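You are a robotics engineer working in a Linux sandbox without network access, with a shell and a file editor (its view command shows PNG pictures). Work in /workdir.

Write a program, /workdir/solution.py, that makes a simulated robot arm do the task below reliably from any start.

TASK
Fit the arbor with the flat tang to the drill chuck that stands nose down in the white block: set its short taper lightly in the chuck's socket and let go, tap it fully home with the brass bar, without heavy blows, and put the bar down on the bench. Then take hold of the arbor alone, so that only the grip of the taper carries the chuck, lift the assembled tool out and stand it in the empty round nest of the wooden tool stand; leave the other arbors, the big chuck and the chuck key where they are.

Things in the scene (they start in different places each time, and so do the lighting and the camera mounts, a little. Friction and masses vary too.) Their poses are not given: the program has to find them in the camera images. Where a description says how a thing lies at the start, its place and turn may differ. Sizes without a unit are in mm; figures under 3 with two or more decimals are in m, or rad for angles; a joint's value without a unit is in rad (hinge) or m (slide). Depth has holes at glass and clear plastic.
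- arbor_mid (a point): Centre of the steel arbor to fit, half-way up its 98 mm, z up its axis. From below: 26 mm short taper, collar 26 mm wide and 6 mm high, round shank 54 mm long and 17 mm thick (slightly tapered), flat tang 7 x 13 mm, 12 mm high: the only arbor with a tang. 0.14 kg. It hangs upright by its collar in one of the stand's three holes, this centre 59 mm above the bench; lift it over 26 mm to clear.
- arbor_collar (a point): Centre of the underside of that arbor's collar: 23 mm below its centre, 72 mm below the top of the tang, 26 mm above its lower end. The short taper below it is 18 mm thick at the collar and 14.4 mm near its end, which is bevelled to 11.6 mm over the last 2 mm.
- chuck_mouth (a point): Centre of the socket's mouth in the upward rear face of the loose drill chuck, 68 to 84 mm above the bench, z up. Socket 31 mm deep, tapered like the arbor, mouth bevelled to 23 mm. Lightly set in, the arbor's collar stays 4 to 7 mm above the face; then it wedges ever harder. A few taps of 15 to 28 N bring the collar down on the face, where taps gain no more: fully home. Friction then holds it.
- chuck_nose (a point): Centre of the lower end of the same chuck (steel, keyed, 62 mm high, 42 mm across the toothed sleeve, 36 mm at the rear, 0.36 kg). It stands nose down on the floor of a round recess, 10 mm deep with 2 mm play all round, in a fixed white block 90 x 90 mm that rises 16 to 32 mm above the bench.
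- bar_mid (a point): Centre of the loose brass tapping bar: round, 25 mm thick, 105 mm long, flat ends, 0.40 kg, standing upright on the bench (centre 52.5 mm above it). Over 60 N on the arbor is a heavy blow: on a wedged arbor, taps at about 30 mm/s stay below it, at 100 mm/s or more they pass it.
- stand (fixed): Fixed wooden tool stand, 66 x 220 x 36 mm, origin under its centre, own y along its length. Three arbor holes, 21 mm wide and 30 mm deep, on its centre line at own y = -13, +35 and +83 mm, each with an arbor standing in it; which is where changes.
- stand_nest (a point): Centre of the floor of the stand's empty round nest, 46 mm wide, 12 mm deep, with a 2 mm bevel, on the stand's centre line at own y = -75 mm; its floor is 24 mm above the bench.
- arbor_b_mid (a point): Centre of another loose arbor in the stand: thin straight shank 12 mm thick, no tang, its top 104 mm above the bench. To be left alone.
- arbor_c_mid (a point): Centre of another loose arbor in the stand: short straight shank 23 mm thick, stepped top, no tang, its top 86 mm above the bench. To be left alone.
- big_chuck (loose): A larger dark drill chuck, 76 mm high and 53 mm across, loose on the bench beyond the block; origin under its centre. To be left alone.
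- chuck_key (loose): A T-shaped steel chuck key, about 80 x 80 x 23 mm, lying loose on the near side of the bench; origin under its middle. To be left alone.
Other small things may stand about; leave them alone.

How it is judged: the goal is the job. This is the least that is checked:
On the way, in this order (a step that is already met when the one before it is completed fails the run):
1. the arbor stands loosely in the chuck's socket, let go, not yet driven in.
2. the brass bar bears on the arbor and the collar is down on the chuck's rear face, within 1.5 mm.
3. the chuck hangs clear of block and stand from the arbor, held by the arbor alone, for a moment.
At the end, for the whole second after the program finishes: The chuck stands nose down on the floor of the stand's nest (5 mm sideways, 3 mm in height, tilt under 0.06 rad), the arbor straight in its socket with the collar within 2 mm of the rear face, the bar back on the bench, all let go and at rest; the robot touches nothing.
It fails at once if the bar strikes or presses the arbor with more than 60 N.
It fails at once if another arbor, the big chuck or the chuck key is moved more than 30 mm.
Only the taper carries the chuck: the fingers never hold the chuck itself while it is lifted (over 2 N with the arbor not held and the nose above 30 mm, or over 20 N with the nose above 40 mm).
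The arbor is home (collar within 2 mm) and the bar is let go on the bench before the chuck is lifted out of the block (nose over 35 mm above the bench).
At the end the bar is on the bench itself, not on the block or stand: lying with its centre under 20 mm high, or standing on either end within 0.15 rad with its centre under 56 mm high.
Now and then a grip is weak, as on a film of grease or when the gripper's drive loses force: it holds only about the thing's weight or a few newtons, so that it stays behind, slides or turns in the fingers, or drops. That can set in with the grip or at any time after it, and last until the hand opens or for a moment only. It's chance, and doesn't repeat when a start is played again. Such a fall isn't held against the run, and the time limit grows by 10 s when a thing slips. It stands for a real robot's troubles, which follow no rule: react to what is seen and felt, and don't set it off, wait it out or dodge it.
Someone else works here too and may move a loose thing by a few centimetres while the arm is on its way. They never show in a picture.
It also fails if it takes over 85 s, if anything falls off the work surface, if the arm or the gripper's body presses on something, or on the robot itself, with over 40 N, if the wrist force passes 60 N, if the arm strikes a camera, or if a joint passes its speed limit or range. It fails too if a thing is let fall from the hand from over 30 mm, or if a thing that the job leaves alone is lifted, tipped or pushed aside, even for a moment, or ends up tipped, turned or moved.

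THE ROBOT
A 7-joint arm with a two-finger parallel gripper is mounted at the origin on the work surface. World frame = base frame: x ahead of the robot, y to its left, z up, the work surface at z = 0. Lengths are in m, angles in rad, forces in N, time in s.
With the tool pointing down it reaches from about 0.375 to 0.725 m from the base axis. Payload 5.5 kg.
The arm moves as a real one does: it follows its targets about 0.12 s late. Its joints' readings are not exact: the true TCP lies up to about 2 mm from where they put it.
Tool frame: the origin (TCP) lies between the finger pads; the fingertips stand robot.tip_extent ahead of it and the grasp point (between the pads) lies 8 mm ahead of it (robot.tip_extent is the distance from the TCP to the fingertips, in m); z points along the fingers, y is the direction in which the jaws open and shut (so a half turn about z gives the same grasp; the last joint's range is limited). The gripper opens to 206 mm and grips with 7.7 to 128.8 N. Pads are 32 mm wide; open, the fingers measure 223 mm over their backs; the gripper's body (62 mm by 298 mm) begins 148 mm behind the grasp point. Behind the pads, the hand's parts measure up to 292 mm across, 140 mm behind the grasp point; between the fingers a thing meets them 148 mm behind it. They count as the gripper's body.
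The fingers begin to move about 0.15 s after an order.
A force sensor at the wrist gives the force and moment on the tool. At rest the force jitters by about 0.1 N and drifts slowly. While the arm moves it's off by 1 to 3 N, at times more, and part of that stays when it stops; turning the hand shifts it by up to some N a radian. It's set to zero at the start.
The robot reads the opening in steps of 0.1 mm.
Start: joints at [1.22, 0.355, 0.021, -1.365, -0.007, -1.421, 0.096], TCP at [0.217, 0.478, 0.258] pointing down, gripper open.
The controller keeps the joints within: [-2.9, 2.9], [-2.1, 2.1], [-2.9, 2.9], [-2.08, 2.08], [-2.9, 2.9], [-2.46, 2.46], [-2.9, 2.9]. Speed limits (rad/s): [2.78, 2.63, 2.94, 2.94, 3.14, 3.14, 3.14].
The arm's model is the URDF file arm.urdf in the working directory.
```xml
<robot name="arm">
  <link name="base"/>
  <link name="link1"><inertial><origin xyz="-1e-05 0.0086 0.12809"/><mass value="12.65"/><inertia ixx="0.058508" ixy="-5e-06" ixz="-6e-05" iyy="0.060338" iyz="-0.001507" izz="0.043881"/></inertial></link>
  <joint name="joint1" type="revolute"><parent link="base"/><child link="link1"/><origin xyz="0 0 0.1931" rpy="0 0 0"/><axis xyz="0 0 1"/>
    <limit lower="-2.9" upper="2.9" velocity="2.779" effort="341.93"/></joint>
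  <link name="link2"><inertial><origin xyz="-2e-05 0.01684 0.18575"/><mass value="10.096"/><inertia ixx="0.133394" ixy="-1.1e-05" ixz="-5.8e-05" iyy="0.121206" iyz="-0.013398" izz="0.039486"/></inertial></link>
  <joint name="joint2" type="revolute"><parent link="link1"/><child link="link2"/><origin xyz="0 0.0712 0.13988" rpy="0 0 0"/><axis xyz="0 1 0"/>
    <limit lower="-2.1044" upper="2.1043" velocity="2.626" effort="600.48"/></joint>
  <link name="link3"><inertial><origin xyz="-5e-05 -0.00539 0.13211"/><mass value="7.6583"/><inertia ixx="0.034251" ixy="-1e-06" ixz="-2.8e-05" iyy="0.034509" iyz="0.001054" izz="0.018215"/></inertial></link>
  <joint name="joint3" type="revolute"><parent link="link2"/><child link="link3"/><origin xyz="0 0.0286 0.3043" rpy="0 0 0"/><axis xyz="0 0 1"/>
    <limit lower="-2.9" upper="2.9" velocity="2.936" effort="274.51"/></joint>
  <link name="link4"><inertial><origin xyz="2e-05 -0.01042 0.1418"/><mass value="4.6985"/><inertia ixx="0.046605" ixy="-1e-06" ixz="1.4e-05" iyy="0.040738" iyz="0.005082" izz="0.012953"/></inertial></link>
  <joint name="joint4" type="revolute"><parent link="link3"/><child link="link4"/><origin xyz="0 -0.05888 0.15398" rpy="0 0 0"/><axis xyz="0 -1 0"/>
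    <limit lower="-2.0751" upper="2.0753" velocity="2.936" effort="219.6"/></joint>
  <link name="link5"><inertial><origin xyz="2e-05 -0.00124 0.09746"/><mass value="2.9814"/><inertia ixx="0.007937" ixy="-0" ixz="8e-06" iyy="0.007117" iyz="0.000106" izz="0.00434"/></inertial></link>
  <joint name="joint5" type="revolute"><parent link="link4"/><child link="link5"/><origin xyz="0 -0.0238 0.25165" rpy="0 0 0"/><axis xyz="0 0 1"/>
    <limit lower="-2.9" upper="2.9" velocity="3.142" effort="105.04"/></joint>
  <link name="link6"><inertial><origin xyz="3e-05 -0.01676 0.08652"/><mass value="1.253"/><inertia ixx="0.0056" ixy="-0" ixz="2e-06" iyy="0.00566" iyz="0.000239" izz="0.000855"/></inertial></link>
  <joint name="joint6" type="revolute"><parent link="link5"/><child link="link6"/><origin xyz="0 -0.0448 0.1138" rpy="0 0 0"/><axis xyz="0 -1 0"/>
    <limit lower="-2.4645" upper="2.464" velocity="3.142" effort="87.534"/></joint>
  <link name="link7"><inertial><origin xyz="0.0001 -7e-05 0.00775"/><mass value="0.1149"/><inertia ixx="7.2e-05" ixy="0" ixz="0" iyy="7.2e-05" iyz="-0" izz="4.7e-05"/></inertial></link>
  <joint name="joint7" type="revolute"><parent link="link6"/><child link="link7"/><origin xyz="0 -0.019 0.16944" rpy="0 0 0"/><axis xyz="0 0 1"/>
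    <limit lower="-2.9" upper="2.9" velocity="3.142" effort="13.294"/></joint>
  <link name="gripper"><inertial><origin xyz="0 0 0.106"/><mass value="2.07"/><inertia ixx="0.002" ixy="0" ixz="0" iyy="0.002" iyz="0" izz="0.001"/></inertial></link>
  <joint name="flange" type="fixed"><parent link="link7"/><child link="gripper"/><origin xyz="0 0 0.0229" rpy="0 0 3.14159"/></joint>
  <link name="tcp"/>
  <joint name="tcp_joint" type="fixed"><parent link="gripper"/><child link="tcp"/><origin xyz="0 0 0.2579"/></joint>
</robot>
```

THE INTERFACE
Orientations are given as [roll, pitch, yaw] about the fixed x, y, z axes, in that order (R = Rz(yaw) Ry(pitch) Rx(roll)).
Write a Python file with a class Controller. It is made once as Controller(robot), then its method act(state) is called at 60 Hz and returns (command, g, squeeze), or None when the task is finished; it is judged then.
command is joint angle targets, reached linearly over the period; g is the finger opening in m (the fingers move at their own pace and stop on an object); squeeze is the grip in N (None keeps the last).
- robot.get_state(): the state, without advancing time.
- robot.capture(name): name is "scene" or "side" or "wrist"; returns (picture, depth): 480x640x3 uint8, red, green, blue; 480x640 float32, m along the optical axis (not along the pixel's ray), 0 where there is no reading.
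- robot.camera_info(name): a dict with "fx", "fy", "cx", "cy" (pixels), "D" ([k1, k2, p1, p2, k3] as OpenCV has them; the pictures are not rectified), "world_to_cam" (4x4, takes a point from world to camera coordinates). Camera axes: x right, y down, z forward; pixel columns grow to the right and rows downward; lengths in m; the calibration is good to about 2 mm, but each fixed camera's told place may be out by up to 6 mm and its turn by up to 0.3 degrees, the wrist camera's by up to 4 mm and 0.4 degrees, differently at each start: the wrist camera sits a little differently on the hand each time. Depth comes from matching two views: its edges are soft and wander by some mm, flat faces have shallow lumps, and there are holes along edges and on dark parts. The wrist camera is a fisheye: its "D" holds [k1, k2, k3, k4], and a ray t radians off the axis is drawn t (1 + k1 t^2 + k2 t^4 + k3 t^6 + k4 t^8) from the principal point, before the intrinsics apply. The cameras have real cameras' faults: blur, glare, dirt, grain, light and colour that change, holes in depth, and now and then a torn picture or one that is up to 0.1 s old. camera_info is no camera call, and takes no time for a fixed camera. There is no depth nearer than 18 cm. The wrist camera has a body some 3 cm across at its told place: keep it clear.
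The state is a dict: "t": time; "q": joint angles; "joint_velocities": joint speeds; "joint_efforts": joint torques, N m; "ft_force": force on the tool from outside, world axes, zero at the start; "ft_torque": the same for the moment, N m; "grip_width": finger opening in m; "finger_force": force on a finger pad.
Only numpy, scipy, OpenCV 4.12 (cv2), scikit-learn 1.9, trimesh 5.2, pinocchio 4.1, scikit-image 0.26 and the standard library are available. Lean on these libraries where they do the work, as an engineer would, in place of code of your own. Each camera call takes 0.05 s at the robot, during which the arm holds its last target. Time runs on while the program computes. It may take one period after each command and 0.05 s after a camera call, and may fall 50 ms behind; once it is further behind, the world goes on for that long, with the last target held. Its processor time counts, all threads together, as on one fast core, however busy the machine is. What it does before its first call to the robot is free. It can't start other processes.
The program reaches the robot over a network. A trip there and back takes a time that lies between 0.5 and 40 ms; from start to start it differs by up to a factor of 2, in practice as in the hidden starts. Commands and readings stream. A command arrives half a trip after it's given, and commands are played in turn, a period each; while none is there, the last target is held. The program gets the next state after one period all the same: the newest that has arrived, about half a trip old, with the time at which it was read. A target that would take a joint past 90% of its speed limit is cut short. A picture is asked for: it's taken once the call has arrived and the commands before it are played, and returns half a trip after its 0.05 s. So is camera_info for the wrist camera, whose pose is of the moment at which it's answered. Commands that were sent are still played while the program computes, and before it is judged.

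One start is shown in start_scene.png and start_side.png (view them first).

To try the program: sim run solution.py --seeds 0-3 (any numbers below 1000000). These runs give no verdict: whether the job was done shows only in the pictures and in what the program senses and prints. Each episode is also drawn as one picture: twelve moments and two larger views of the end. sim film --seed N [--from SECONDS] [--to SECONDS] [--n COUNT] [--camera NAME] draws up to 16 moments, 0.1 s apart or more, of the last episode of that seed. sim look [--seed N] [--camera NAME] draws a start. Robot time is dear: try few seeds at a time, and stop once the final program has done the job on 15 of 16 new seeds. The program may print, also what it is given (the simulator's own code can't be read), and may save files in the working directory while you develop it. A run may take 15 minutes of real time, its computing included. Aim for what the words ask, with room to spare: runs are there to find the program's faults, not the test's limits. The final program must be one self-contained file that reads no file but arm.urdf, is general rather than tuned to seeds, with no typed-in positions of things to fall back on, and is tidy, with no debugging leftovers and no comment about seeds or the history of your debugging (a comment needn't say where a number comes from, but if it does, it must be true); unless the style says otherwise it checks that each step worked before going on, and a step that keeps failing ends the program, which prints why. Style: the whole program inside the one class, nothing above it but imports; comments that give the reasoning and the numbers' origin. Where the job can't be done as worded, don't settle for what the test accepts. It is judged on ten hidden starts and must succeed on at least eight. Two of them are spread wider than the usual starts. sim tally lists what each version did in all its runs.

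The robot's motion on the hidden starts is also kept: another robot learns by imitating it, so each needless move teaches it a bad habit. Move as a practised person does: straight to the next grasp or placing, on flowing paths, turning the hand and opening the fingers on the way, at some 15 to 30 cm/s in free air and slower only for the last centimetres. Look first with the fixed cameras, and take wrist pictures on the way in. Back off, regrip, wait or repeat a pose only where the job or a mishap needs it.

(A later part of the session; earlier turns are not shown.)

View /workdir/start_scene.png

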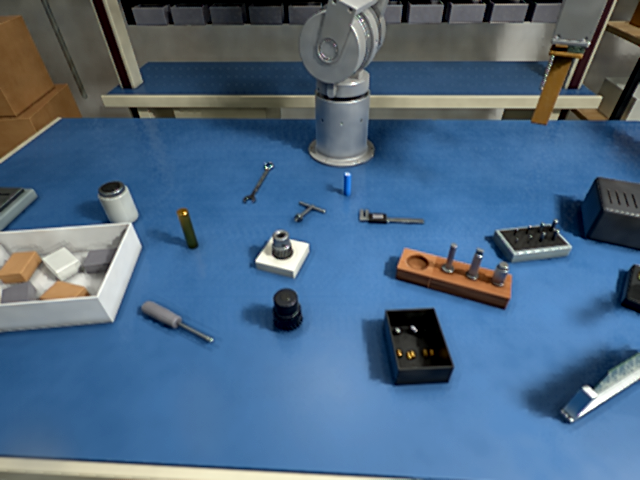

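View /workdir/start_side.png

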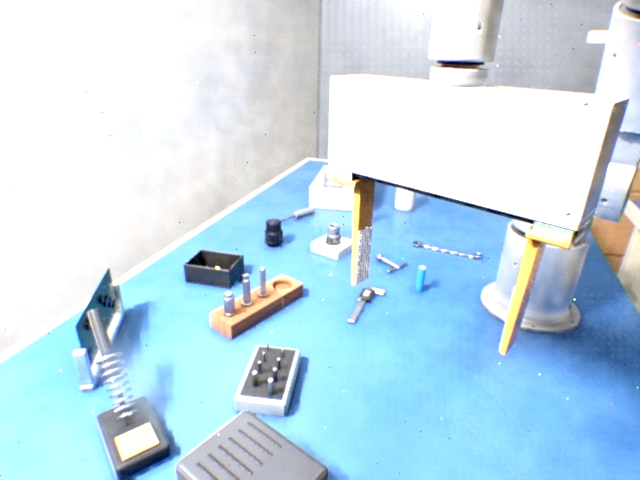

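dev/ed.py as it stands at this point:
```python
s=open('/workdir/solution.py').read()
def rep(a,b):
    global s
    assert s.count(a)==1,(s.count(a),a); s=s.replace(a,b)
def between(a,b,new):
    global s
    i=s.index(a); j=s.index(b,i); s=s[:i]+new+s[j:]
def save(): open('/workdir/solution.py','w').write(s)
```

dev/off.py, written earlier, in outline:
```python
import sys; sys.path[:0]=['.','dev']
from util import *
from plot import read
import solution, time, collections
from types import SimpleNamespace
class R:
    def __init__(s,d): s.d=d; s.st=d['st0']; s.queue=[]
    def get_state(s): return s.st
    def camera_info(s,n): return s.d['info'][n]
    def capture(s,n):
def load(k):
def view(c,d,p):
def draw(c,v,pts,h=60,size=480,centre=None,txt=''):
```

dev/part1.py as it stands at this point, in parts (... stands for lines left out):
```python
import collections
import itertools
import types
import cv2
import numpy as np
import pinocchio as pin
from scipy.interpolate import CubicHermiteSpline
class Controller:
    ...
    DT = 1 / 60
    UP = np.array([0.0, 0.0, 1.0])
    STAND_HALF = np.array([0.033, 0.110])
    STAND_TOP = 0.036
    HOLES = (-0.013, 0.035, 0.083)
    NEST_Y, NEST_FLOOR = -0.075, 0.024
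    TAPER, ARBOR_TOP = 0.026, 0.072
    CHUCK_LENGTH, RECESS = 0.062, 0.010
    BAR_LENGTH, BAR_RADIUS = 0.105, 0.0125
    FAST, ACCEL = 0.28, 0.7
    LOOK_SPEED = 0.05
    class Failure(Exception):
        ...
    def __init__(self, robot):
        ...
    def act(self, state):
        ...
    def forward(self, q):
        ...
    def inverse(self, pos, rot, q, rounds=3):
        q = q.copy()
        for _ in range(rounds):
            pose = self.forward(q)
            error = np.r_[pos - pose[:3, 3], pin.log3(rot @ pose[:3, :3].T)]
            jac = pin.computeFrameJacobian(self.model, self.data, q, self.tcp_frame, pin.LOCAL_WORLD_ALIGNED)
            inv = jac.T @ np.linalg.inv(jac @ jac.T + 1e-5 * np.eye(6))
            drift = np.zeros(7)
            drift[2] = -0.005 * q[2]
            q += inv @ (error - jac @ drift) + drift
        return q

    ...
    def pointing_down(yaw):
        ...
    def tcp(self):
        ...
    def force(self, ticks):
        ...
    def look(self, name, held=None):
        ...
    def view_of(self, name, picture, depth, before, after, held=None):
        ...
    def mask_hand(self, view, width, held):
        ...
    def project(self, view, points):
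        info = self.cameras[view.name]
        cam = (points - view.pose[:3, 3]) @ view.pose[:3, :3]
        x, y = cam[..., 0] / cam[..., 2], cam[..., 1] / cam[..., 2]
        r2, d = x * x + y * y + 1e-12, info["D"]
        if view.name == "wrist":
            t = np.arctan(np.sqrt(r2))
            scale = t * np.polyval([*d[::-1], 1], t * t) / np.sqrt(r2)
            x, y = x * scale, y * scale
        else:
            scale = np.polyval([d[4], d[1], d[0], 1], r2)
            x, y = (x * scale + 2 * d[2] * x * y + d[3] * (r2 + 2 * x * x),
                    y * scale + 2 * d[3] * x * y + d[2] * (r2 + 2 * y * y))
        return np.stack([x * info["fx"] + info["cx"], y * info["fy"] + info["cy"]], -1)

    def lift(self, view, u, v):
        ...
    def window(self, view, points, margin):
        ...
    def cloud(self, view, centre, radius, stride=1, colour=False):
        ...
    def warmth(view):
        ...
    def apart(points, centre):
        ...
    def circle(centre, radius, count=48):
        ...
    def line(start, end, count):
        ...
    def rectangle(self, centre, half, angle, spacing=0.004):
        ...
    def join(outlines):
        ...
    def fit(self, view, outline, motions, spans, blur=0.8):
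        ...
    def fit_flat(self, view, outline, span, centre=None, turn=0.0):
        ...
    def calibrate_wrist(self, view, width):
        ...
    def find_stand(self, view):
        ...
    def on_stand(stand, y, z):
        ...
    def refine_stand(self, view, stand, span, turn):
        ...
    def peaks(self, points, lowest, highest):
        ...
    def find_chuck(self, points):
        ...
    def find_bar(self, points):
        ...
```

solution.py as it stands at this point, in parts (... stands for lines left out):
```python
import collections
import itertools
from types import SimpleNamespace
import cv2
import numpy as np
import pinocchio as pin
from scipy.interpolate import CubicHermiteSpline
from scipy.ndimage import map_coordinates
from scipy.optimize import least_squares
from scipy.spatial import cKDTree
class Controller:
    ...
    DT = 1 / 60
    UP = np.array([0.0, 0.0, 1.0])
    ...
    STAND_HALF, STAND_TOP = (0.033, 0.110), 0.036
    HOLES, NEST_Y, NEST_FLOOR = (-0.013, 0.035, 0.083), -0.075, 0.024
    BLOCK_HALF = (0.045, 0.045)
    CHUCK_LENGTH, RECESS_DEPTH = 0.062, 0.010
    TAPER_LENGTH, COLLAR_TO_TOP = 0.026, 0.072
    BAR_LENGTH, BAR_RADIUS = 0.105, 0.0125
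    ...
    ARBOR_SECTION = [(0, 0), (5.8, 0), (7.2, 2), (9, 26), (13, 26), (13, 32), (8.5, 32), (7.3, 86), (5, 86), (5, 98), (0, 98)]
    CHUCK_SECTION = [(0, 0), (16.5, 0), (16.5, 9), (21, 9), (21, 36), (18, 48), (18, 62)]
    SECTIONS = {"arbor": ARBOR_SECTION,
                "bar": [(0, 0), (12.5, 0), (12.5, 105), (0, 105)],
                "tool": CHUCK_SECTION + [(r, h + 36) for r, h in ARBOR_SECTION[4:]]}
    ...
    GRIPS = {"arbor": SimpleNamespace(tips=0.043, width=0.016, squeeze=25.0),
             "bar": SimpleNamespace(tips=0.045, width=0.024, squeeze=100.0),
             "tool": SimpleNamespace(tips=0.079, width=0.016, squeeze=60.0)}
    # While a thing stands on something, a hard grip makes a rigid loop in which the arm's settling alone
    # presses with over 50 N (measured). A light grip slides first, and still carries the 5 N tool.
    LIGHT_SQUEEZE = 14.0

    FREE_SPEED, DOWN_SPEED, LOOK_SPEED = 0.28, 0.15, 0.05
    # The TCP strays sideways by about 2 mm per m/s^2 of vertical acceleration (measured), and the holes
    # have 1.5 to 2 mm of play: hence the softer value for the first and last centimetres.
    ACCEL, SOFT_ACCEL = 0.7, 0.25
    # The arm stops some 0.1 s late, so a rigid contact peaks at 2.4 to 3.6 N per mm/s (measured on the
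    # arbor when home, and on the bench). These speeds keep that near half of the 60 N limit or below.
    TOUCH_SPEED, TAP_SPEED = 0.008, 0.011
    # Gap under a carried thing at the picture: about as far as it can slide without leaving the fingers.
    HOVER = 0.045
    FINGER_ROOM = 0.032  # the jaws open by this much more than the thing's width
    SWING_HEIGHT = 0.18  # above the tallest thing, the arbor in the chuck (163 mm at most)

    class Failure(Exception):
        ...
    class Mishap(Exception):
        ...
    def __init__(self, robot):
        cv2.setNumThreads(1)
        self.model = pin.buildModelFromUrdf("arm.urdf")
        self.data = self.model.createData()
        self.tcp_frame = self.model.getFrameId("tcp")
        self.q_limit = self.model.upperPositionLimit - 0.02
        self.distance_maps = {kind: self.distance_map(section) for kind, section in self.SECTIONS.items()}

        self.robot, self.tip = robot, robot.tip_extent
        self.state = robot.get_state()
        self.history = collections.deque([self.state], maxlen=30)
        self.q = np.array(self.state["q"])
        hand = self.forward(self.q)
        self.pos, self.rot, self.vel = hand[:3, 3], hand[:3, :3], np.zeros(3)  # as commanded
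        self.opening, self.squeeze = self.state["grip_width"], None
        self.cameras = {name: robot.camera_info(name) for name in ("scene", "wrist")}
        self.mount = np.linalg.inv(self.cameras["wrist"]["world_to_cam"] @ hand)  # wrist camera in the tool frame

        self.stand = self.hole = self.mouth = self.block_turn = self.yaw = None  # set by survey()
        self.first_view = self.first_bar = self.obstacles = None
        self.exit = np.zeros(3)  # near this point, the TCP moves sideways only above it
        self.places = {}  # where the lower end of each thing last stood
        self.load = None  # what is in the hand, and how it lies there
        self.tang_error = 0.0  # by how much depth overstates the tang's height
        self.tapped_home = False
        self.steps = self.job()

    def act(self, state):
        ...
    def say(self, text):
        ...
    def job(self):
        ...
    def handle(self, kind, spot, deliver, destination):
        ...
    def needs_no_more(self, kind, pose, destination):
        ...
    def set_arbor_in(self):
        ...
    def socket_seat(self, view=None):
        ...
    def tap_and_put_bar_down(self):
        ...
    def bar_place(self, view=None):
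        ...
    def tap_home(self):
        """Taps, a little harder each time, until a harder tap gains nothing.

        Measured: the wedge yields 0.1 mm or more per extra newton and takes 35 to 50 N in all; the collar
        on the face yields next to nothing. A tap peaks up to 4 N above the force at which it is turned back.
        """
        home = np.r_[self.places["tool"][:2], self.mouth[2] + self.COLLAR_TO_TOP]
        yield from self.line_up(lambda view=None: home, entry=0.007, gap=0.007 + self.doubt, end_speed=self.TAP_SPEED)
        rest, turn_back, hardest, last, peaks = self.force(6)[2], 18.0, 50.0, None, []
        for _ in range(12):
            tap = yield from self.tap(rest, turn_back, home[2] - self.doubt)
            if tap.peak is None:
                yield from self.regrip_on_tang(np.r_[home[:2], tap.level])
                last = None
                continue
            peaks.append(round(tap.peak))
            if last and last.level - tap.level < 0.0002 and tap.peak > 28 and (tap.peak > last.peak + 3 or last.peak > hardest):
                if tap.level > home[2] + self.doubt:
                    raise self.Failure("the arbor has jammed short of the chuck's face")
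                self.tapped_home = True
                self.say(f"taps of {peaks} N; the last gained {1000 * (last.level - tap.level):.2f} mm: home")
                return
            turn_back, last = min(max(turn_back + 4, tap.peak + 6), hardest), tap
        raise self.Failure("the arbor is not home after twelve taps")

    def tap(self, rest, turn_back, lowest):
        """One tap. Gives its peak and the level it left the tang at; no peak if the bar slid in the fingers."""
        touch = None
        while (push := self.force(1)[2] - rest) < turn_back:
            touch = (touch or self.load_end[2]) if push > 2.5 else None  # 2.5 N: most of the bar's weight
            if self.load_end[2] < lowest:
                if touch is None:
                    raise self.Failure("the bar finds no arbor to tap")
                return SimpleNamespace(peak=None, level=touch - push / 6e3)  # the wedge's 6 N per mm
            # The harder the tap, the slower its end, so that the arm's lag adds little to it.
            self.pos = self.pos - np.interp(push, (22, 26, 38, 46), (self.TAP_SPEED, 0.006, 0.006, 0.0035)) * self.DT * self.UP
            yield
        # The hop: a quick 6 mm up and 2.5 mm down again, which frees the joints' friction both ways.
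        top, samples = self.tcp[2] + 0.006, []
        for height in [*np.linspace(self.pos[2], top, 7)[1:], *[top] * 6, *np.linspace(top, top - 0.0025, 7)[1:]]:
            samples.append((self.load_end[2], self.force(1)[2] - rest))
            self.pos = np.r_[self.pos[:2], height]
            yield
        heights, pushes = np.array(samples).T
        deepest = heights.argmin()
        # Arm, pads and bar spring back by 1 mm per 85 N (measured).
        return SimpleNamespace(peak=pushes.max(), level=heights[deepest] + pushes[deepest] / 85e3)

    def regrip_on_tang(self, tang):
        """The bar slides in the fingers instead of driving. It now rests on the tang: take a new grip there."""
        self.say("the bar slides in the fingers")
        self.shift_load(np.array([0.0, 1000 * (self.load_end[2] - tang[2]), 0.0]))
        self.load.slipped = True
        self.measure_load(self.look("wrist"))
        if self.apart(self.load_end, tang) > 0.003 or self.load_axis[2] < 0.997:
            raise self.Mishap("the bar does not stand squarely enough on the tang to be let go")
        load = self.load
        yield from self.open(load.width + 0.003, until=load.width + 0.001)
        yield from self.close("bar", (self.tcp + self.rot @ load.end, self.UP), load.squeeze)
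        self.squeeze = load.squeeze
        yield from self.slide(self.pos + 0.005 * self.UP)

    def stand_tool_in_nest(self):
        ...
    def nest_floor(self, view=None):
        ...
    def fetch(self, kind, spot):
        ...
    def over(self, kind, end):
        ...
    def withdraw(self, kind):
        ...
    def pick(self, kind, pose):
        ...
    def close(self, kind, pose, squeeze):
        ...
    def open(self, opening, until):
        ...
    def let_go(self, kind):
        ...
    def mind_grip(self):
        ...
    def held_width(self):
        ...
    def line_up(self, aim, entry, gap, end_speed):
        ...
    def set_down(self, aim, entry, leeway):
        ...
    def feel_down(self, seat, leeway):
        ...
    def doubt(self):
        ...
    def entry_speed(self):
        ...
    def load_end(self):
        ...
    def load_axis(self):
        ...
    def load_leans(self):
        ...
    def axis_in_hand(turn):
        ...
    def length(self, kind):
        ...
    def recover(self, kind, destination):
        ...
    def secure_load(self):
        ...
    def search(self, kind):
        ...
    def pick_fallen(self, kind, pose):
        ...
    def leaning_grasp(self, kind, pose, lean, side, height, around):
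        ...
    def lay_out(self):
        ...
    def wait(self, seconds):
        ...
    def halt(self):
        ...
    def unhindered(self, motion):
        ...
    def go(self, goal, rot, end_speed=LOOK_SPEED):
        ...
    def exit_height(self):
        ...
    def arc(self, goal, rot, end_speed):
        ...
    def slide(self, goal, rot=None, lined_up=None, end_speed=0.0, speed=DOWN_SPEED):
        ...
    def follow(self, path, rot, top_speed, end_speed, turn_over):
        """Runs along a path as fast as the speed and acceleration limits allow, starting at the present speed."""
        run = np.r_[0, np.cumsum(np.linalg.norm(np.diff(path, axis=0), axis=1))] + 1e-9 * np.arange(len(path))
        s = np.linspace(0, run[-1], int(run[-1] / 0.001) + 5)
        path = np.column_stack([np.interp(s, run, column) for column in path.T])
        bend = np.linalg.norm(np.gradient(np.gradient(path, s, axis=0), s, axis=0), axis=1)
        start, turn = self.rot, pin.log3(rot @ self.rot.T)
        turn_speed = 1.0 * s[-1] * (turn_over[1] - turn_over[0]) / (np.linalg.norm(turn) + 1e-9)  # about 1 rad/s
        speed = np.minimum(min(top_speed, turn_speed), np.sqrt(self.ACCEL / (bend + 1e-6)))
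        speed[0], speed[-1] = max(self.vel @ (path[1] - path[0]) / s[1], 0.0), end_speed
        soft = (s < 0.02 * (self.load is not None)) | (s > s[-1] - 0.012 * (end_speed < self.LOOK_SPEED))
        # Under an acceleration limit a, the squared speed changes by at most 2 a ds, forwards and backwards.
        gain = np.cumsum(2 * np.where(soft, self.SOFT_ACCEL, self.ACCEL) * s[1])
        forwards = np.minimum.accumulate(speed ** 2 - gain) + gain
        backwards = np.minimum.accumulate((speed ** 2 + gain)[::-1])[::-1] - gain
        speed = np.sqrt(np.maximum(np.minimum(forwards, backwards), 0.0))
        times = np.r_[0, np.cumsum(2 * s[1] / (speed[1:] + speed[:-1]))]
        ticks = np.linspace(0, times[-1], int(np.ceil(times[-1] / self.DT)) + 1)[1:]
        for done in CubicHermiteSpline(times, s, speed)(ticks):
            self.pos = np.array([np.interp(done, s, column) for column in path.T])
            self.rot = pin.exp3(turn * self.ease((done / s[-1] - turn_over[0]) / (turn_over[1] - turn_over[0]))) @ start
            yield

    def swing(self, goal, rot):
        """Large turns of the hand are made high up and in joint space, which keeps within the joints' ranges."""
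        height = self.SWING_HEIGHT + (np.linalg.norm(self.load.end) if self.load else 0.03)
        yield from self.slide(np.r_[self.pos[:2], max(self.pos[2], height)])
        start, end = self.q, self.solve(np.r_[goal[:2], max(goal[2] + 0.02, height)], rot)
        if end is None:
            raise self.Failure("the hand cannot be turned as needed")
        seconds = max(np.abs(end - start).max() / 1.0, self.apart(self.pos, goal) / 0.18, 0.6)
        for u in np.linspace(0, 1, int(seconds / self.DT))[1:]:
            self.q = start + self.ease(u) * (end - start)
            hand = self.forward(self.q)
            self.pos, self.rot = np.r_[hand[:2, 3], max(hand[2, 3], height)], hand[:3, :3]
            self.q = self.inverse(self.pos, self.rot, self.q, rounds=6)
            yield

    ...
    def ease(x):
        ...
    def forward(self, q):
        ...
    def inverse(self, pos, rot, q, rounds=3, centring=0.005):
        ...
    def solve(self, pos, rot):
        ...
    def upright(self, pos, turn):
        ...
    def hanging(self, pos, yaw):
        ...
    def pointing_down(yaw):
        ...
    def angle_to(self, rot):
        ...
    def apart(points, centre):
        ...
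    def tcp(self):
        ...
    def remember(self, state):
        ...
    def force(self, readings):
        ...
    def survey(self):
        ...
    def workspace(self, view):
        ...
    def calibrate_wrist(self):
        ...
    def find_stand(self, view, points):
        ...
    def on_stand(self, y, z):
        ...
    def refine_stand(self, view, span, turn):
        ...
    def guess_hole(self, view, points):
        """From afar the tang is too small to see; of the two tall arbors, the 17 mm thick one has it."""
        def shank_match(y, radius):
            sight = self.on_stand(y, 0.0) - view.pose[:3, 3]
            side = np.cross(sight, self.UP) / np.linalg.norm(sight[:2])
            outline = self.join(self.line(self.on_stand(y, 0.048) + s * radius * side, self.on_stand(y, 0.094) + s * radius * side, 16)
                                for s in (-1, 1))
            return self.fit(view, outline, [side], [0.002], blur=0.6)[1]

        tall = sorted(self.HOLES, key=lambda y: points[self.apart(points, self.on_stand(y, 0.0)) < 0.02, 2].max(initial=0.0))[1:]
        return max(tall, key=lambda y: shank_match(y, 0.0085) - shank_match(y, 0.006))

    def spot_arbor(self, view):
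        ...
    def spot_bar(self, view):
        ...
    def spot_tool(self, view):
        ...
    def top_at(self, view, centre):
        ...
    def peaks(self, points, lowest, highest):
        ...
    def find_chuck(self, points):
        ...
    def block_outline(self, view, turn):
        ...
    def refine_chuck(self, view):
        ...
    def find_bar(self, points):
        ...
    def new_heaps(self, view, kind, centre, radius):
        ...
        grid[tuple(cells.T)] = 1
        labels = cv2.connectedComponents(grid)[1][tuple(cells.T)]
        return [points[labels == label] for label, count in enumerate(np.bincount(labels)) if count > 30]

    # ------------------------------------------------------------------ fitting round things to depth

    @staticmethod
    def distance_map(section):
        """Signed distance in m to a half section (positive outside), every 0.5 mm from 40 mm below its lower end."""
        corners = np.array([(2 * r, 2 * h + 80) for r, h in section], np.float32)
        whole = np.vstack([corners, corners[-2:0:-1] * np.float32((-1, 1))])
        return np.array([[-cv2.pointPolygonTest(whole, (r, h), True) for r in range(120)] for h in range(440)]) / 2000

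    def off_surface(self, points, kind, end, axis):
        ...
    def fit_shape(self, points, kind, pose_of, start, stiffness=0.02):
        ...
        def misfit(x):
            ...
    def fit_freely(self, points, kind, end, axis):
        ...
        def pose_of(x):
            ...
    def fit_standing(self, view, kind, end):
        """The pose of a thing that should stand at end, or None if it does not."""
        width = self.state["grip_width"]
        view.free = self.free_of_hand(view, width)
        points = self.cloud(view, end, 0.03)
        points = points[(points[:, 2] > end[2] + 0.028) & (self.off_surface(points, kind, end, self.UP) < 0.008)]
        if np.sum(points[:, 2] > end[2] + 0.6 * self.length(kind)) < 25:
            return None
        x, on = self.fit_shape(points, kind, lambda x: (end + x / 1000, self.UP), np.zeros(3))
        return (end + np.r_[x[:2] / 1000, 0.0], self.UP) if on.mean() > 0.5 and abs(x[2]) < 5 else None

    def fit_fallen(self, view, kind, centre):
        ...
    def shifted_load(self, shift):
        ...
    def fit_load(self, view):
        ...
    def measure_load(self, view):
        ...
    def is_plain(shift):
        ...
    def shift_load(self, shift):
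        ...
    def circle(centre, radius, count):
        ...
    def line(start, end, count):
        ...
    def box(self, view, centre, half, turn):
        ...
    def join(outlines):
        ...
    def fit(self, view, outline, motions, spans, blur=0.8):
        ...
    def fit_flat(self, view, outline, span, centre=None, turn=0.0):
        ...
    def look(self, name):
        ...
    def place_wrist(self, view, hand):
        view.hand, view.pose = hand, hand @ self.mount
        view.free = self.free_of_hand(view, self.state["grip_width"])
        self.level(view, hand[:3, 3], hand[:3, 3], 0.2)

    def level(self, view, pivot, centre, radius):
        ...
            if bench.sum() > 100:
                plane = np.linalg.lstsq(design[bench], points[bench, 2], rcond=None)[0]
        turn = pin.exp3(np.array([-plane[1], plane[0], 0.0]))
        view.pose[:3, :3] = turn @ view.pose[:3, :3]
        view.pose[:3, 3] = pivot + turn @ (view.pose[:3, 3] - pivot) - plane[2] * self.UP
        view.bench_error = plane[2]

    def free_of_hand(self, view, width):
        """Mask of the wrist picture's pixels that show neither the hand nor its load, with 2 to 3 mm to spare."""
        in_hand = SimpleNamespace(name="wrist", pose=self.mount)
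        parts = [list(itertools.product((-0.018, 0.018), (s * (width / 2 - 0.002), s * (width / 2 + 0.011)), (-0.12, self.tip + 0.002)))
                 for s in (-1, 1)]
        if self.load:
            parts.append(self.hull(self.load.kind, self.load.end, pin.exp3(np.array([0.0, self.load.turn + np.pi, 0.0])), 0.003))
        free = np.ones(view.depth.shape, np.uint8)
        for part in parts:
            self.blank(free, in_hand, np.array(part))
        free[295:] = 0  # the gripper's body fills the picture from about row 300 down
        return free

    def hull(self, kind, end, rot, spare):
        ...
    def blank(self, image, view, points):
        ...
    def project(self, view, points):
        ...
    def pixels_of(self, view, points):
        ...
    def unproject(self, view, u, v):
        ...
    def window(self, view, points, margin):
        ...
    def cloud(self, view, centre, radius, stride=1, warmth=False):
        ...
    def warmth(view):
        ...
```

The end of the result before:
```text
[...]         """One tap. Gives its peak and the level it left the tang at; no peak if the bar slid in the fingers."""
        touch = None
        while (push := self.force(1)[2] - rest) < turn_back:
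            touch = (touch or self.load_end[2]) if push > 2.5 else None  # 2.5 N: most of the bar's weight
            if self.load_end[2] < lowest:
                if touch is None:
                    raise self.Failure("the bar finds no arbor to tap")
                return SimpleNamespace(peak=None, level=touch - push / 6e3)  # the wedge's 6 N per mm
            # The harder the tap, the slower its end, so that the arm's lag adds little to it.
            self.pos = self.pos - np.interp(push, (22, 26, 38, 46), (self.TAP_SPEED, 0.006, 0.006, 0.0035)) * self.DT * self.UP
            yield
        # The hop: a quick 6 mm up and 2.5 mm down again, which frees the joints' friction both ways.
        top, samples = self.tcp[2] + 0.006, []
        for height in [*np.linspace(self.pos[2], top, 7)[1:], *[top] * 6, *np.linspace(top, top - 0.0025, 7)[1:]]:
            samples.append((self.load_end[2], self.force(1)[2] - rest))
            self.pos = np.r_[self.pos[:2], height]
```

```bash
cd /workdir && python3 - <<'E'
import sys; sys.path.insert(0,'dev')
from ed import *
rep("return SimpleNamespace(peak=None, level=touch - push / 6e3)  # the wedge's 6 N per mm","return SimpleNamespace(peak=None, level=touch)")
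rep('''        self.say("the bar slides in the fingers")
''','''        self.say("the bar slides in the fingers")
        self.pos = np.r_[self.pos[:2], self.tcp[2]]  # stops pushing
        yield from self.wait(0.15)
''')
save()
E
grep -n '.\{121,\}' solution.py
```

```text
36:    ARBOR_SECTION = [(0, 0), (5.8, 0), (7.2, 2), (9, 26), (13, 26), (13, 32), (8.5, 32), (7.3, 86), (5, 86), (5, 98), (0, 98)]
129:        self.say(f"done: the tool stands in the nest, {1000 * self.apart(self.places['tool'], self.nest_floor()):.1f} mm off centre")
190:            if last and last.level - tap.level < 0.0002 and tap.peak > 28 and (tap.peak > last.peak + 3 or last.peak > hardest):
209:            self.pos = self.pos - np.interp(push, (22, 26, 38, 46), (self.TAP_SPEED, 0.006, 0.006, 0.0035)) * self.DT * self.UP
301:        self.load = SimpleNamespace(kind=kind, end=end * (1, 0, 1), turn=np.arctan2(-axis[0], -axis[2]), width=self.held_width,
650:        corners = [(first - 0.03 * self.UP, first, first + cut)] * bool(rising) + [(last - cut, last, last - 0.03 * self.UP)]
719:            jac = weight[:, None] * pin.computeFrameJacobian(self.model, self.data, q, self.tcp_frame, pin.LOCAL_WORLD_ALIGNED)
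748:        rots = [self.pointing_down(bearing + side * (np.pi / 2 + more)) @ tilt for more in (0, 0.3, -0.3, 0.6, -0.6) for side in (1, -1)]
792:            found = {"stand": self.find_stand(view, points), "chuck": self.find_chuck(points), "bar": self.find_bar(points)}
800:        fits = [(*self.fit_flat(view, self.block_outline(view, turn), 0.008, self.mouth, 0.1), turn) for turn in np.arange(8) * np.pi / 16]
870:            outline = self.join(self.line(self.on_stand(y, 0.048) + s * radius * side, self.on_stand(y, 0.094) + s * radius * side, 16)
874:        tall = sorted(self.HOLES, key=lambda y: points[self.apart(points, self.on_stand(y, 0.0)) < 0.02, 2].max(initial=0.0))[1:]
982:        points = points[(points[:, 2] > np.maximum(ground[v, u], 0.0) + 0.006) & (points[:, 2] < 0.17) & (self.apart(points, (0, 0)) > 0.25)]
1039:            starts = [(middle - axis * (length / 2 + shift), axis) for axis in (line, -line) for shift in (-0.015, 0.0, 0.015)]
1097:            self.say(f"the {load.kind} has moved {np.hypot(*shift[:2]):.0f} mm and turned {shift[2] / 100:.2f} rad in the fingers")
1124:        return start + np.outer((np.arange(count) + 0.5) / count, along), np.tile(along / np.linalg.norm(along), (count, 1))
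1129:        corners = [centre + pin.exp3(turn * self.UP) @ (x * half[0], y * half[1], 0) for x, y in ((1, 1), (-1, 1), (-1, -1), (1, -1))]
1160:            across, lengthwise = (np.sqrt(np.einsum("tpc,tpc->tp", g, g)) for g in (gx * ty - gy * tx, gx * tx + gy * ty))
1218:        parts = [list(itertools.product((-0.018, 0.018), (s * (width / 2 - 0.002), s * (width / 2 + 0.011)), (-0.12, self.tip + 0.002)))
1221:            parts.append(self.hull(self.load.kind, self.load.end, pin.exp3(np.array([0.0, self.load.turn + np.pi, 0.0])), 0.003))
1230:        rings = [self.circle((0, 0, h / 1000 + np.sign(h - 1) * spare), r / 1000 + spare, 12)[0] for r, h in self.SECTIONS[kind]]
1247:            x, y = x * scale + 2 * d[2] * x * y + d[3] * (r2 + 2 * x * x), y * scale + 2 * d[3] * x * y + d[2] * (r2 + 2 * y * y)
```

```bash
cd /workdir && cp solution.py dev/before_tidy.py && python3 - <<'E'
import sys; sys.path.insert(0,'dev')
from ed import *
rep("(13, 26), (13, 32), (8.5, 32), (7.3, 86),","(13, 26), (13, 32),\n                     (8.5, 32), (7.3, 86),")
rep('''        self.say(f"done: the tool stands in the nest, {1000 * self.apart(self.places['tool'], self.nest_floor()):.1f} mm off centre")''',
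'''        off = self.apart(self.places["tool"], self.nest_floor())
        self.say(f"done: the tool stands in the nest, {1000 * off:.1f} mm off centre")''')
between('        """Taps, a little harder each time','        home = np.r_','''        """Taps, a little harder each time, until a tap gains nothing.

        The description's 15 to 28 N leave the collar 2 to 4 mm up. Measured, the wedge yields about 0.1 mm
        per extra newton and takes 35 to 50 N in all; the collar on the face yields next to nothing. A tap
        peaks up to 4 N above the force at which it is turned back, so 50 N is the most that is safe.
        """
''')
rep('''            if last and last.level - tap.level < 0.0002 and tap.peak > 28 and (tap.peak > last.peak + 3 or last.peak > hardest):
''','''            # Only a tap that is plainly harder than the last, or as hard as is safe, proves anything.
            telling = last and tap.peak > 28 and (tap.peak > last.peak + 3 or last.peak > hardest)
            if telling and last.level - tap.level < 0.0002:
''')
rep('''            self.pos = self.pos - np.interp(push, (22, 26, 38, 46), (self.TAP_SPEED, 0.006, 0.006, 0.0035)) * self.DT * self.UP
''','''            speed = np.interp(push, (22, 26, 38, 46), (self.TAP_SPEED, 0.006, 0.006, 0.0035))
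            self.pos = self.pos - speed * self.DT * self.UP
''')
rep('''turn=np.arctan2(-axis[0], -axis[2]), width=self.held_width,
                                    squeeze=squeeze, origin=None, watched=True, slipped=False, depth_error=0.0)''',
'''turn=np.arctan2(-axis[0], -axis[2]),
                                    width=self.held_width, squeeze=squeeze, origin=None, watched=True,
                                    slipped=False, depth_error=0.0)''')
rep('''        corners = [(first - 0.03 * self.UP, first, first + cut)] * bool(rising) + [(last - cut, last, last - 0.03 * self.UP)]
''','''        corners = [(first - 0.03 * self.UP, first, first + cut)] if rising else []
        corners.append((last - cut, last, last - 0.03 * self.UP))
''')
rep('''            jac = weight[:, None] * pin.computeFrameJacobian(self.model, self.data, q, self.tcp_frame, pin.LOCAL_WORLD_ALIGNED)
''','''            jac = pin.computeFrameJacobian(self.model, self.data, q, self.tcp_frame, pin.LOCAL_WORLD_ALIGNED)
            jac = weight[:, None] * jac
''')
rep('''        rots = [self.pointing_down(bearing + side * (np.pi / 2 + more)) @ tilt for more in (0, 0.3, -0.3, 0.6, -0.6) for side in (1, -1)]
        for pair in zip(rots[::2], rots[1::2]):
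''','''        for more in (0, 0.3, -0.3, 0.6, -0.6):
            pair = [self.pointing_down(bearing + side * (np.pi / 2 + more)) @ tilt for side in (1, -1)]
''')
rep('''"chuck": self.find_chuck(points), "bar"''','''"chuck": self.find_chuck(points),
                     "bar"''')
rep('''self.mouth, 0.1), turn) for turn in np.arange(8) * np.pi / 16]''','''self.mouth, 0.1), turn)
                for turn in np.arange(8) * np.pi / 16]''')
between("            outline = self.join(self.line(self.on_stand(y, 0.048)","        return max(tall, key=lambda y: shank",'''            flanks = [self.on_stand(y, 0.0) + s * radius * side for s in (-1, 1)]
            outline = self.join(self.line(flank + 0.048 * self.UP, flank + 0.094 * self.UP, 16) for flank in flanks)
            return self.fit(view, outline, [side], [0.002], blur=0.6)[1]

        tops = {y: points[self.apart(points, self.on_stand(y, 0.0)) < 0.02, 2].max(initial=0.0) for y in self.HOLES}
        tall = sorted(self.HOLES, key=tops.get)[1:]
''')
rep('''        points = points[(points[:, 2] > np.maximum(ground[v, u], 0.0) + 0.006) & (points[:, 2] < 0.17) & (self.apart(points, (0, 0)) > 0.25)]
''','''        new = points[:, 2] > np.maximum(ground[v, u], 0.0) + 0.006
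        points = points[new & (points[:, 2] < 0.17) & (self.apart(points, (0, 0)) > 0.25)]
''')
rep(''', axis) for axis in (line, -line) for shift''',''', axis)
                      for axis in (line, -line) for shift''')
rep('''            self.say(f"the {load.kind} has moved {np.hypot(*shift[:2]):.0f} mm and turned {shift[2] / 100:.2f} rad in the fingers")
''','''            self.say(f"the {load.kind} has shifted in the fingers by {np.hypot(*shift[:2]):.0f} mm"
                     f" and {shift[2] / 100:.2f} rad")
''')
rep('''        return start + np.outer((np.arange(count) + 0.5) / count, along), np.tile(along / np.linalg.norm(along), (count, 1))
''','''        points = start + np.outer((np.arange(count) + 0.5) / count, along)
        return points, np.tile(along / np.linalg.norm(along), (count, 1))
''')
rep('''(x * half[0], y * half[1], 0) for x, y in''','''(x * half[0], y * half[1], 0)
                   for x, y in''')
rep('''            across, lengthwise = (np.sqrt(np.einsum("tpc,tpc->tp", g, g)) for g in''','''            across, lengthwise = (np.sqrt(np.einsum("tpc,tpc->tp", g, g))
                                  for g in''')
between("        parts = [list(itertools.product((-0.018","        free = np.ones(view.depth.shape",'''        pad, back = width / 2 - 0.002, width / 2 + 0.011
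        parts = [list(itertools.product((-0.018, 0.018), (s * pad, s * back), (-0.12, self.tip + 0.002)))
                 for s in (-1, 1)]
        if self.load:
            rot = pin.exp3(np.array([0.0, self.load.turn + np.pi, 0.0]))
            parts.append(self.hull(self.load.kind, self.load.end, rot, 0.003))
''')
rep("r / 1000 + spare, 12)[0] for r, h in","r / 1000 + spare, 12)[0]\n                 for r, h in")
rep("            x, y = x * scale + 2 * d[2] * x * y + d[3] * (r2 + 2 * x * x), y * scale + 2 * d[3] * x * y + d[2] * (r2 + 2 * y * y)",
"            x, y = (x * scale + 2 * d[2] * x * y + d[3] * (r2 + 2 * x * x),\n                    y * scale + 2 * d[3] * x * y + d[2] * (r2 + 2 * y * y))")
rep('''    def free_of_hand(self, view, width):
''','''    def free_of_hand(self, view):
''')
rep('''        pad, back = width / 2 - 0.002, width / 2 + 0.011
''','''        pad, back = self.state["grip_width"] / 2 + np.array([-0.002, 0.011])
''')
rep('''self.free_of_hand(view, self.state["grip_width"])''','''self.free_of_hand(view)''')
rep('''        width = self.state["grip_width"]
        view.free = self.free_of_hand(view, width)
''','')
rep("        view.hand, view.pose = hand, hand @ self.mount\n","        view.pose = hand @ self.mount\n")
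rep("turn_speed = 1.0 * s[-1]","turn_speed = s[-1]")
rep("np.abs(end - start).max() / 1.0, self.apart(self.pos, goal) / 0.18, 0.6)","np.abs(end - start).max(), self.apart(self.pos, goal) / 0.18, 0.6)  # 1 rad/s, 0.18 m/s on average")
rep('''    FREE_SPEED, DOWN_SPEED, LOOK_SPEED = 0.28, 0.15, 0.05
''','''    # m/s: across, up and down, and at a wrist picture, which holds the arm for 0.05 s.
    FREE_SPEED, DOWN_SPEED, LOOK_SPEED = 0.28, 0.15, 0.05
''')
rep("These speeds keep that near half of the 60 N limit or below.","These speeds keep the first blow near half of the 60 N limit.")
save()
E
grep -n '.\{121,\}' solution.py; grep -n "view.hand\|\.hand\b" solution.py; python3 -c "import ast;t=ast.parse(open('/workdir/solution.py').read());print([type(n).__name__ for n in t.body])"
python3 - <<'E'
import re
s=open('/workdir/solution.py').read()
for n in set(re.findall(r'def (\w+)',s))|set(re.findall(r'\b([A-Z][A-Z_]{2,})\b',s)):
    if len(re.findall(r'\b'+n+r'\b',s))<2: print('unused',n)
E
cat > dev/d.py <<'E'
from off import *
import importlib.util
sp=importlib.util.spec_from_file_location('old','dev/before_tidy.py'); old=importlib.util.module_from_spec(sp); sp.loader.exec_module(old)
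old.Controller.distance_map=solution.Controller.__dict__['distance_map']
for k in ('cb7f','ad15'):
    c,d=load(k); c.survey(); o=old.Controller(R(d)); o.robot.queue=d['pics']; o.survey()
    print(c.stand-o.stand,c.mouth-o.mouth,c.hole==o.hole,np.abs(c.mount-o.mount).max())
E
python3 dev/d.py
```

```text
['Import', 'Import', 'ImportFrom', 'Import', 'Import', 'Import', 'ImportFrom', 'ImportFrom', 'ImportFrom', 'ImportFrom', 'ClassDef']
unused __init__
unused LOCAL_WORLD_ALIGNED
unused act
unused INTER_LINEAR
[0. 0. 0.] [0. 0. 0.] True 0.0
[0. 0. 0.] [0. 0. 0.] True 0.0
```

```bash
cd /workdir && python3 - <<'E'
import sys; sys.path.insert(0,'dev')
from ed import *
between("        The description's 15 to 28 N",'        """\n        home','''        Measured: the description's 28 N leave the collar some 2 mm up. The wedge yields about 0.1 mm per
        extra newton and takes 35 to 50 N in all; the collar on the face yields next to nothing. A tap peaks
        up to 4 N above the force at which it is turned back, so 50 N keeps clear of a heavy blow's 60 N.
''')
save()
E
sim run solution.py --seeds 100-103
```

```text
seed 100: ran (37.11 s, 0.18 s of it while the program computed)
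  peaks (forces smoothed over 0.04 s; joint_speed as a share of its limit): {'wrist_N': 46.12, 'joint_speed': 0.19}
  printed:
      9.2 s  the arbor stands in the socket, its collar 6.5 mm above the face
     23.1 s  taps of [22, 30, 37, 44, 51, 52] N; the last gained 0.01 mm: home
     26.9 s  the bar is back on the bench
     29.0 s  the tang's height puts the collar 0.4 mm above the face
     35.8 s  done: the tool stands in the nest, 0.2 mm off centre
seed 101: ran (39.18 s, 0.18 s of it while the program computed)
  peaks (forces smoothed over 0.04 s; joint_speed as a share of its limit): {'wrist_N': 46.26, 'joint_speed': 0.31}
  printed:
      8.7 s  the arbor has shifted in the fingers by 2 mm and 0.16 rad
      8.7 s  the arbor stopped 17.1 mm above its seat
     13.2 s  the arbor stands in the socket, its collar 7.5 mm above the face
     25.6 s  taps of [21, 30, 38, 45, 51] N; the last gained 0.19 mm: home
     29.2 s  the bar is back on the bench
     31.3 s  the tang's height puts the collar 1.1 mm above the face
     36.5 s  the tool has shifted in the fingers by 4 mm and 0.00 rad
     37.9 s  done: the tool stands in the nest, 1.1 mm off centre
seed 102: ran (34.52 s, 0.18 s of it while the program computed)
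  peaks (forces smoothed over 0.04 s; joint_speed as a share of its limit): {'wrist_N': 46.3, 'joint_speed': 0.28}; upsets: ['bar was moved 26 mm at 9.7 s']
  printed:
      8.6 s  the arbor stands in the socket, its collar 7.0 mm above the face
     21.0 s  taps of [21, 30, 38, 45, 52] N; the last gained 0.11 mm: home
     24.7 s  the bar is back on the bench
     26.6 s  the tang's height puts the collar -0.1 mm above the face
     33.2 s  done: the tool stands in the nest, 1.3 mm off centre
seed 103: ran (36.73 s, 0.18 s of it while the program computed)
  peaks (forces smoothed over 0.04 s; joint_speed as a share of its limit): {'wrist_N': 46.89, 'joint_speed': 0.4}; upsets: ['bar was moved 18 mm at 6.0 s']
  printed:
      8.7 s  the arbor stands in the socket, its collar 6.8 mm above the face
     22.2 s  taps of [21, 30, 38, 46, 52, 52] N; the last gained 0.04 mm: home
     25.8 s  the bar is back on the bench
     27.7 s  the tang's height puts the collar 0.9 mm above the face
     29.3 s  the tool slips
     35.4 s  done: the tool stands in the nest, 0.5 mm off centre
seed 100 drawn, picture: /workdir/pics/film_33_100.png
seed 101 drawn, picture: /workdir/pics/film_33_101.png
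seed 102 drawn, picture: /workdir/pics/film_33_102.png
seed 103 drawn, picture: /workdir/pics/film_33_103.png
4 run
```

View /workdir/pics/film_33_101.png

```bash
cd /workdir && sim film --seed 101 --from 5.8 --to 10.3 --n 16 --camera wrist; sim film --help | head -20
```

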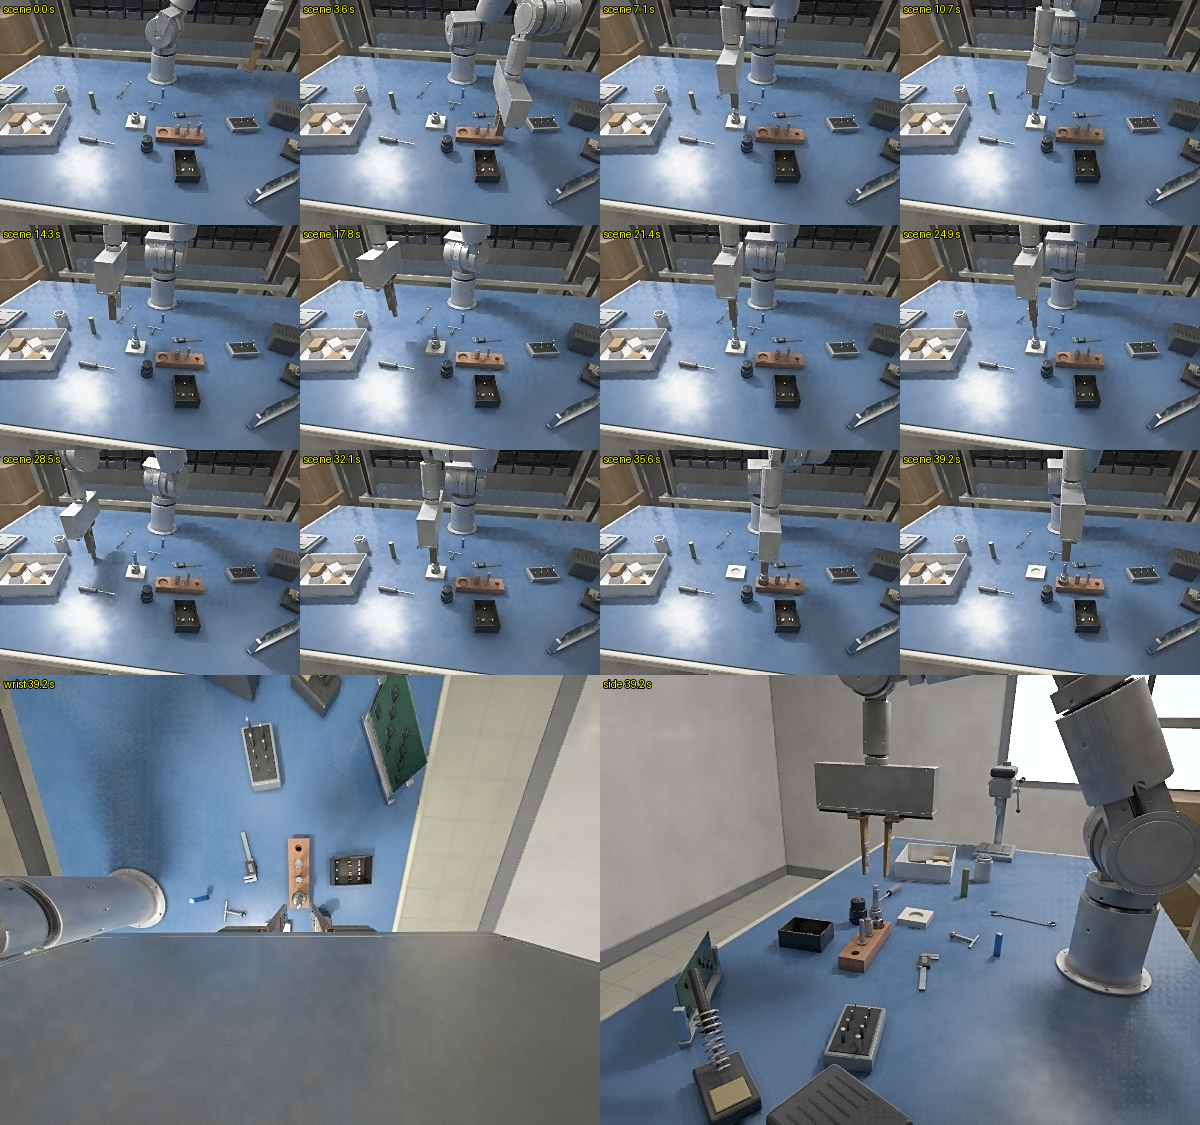

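```text
picture: /workdir/pics/part_3_101.png
usage: sim film [-h] [--seed SEED] [--from START] [--to STOP] [--n N]
                [--camera CAMERA]

options:
  -h, --help       show this help message and exit
  --seed SEED
  --from START
  --to STOP
  --n N
  --camera CAMERA
```

View /workdir/pics/part_3_101.png

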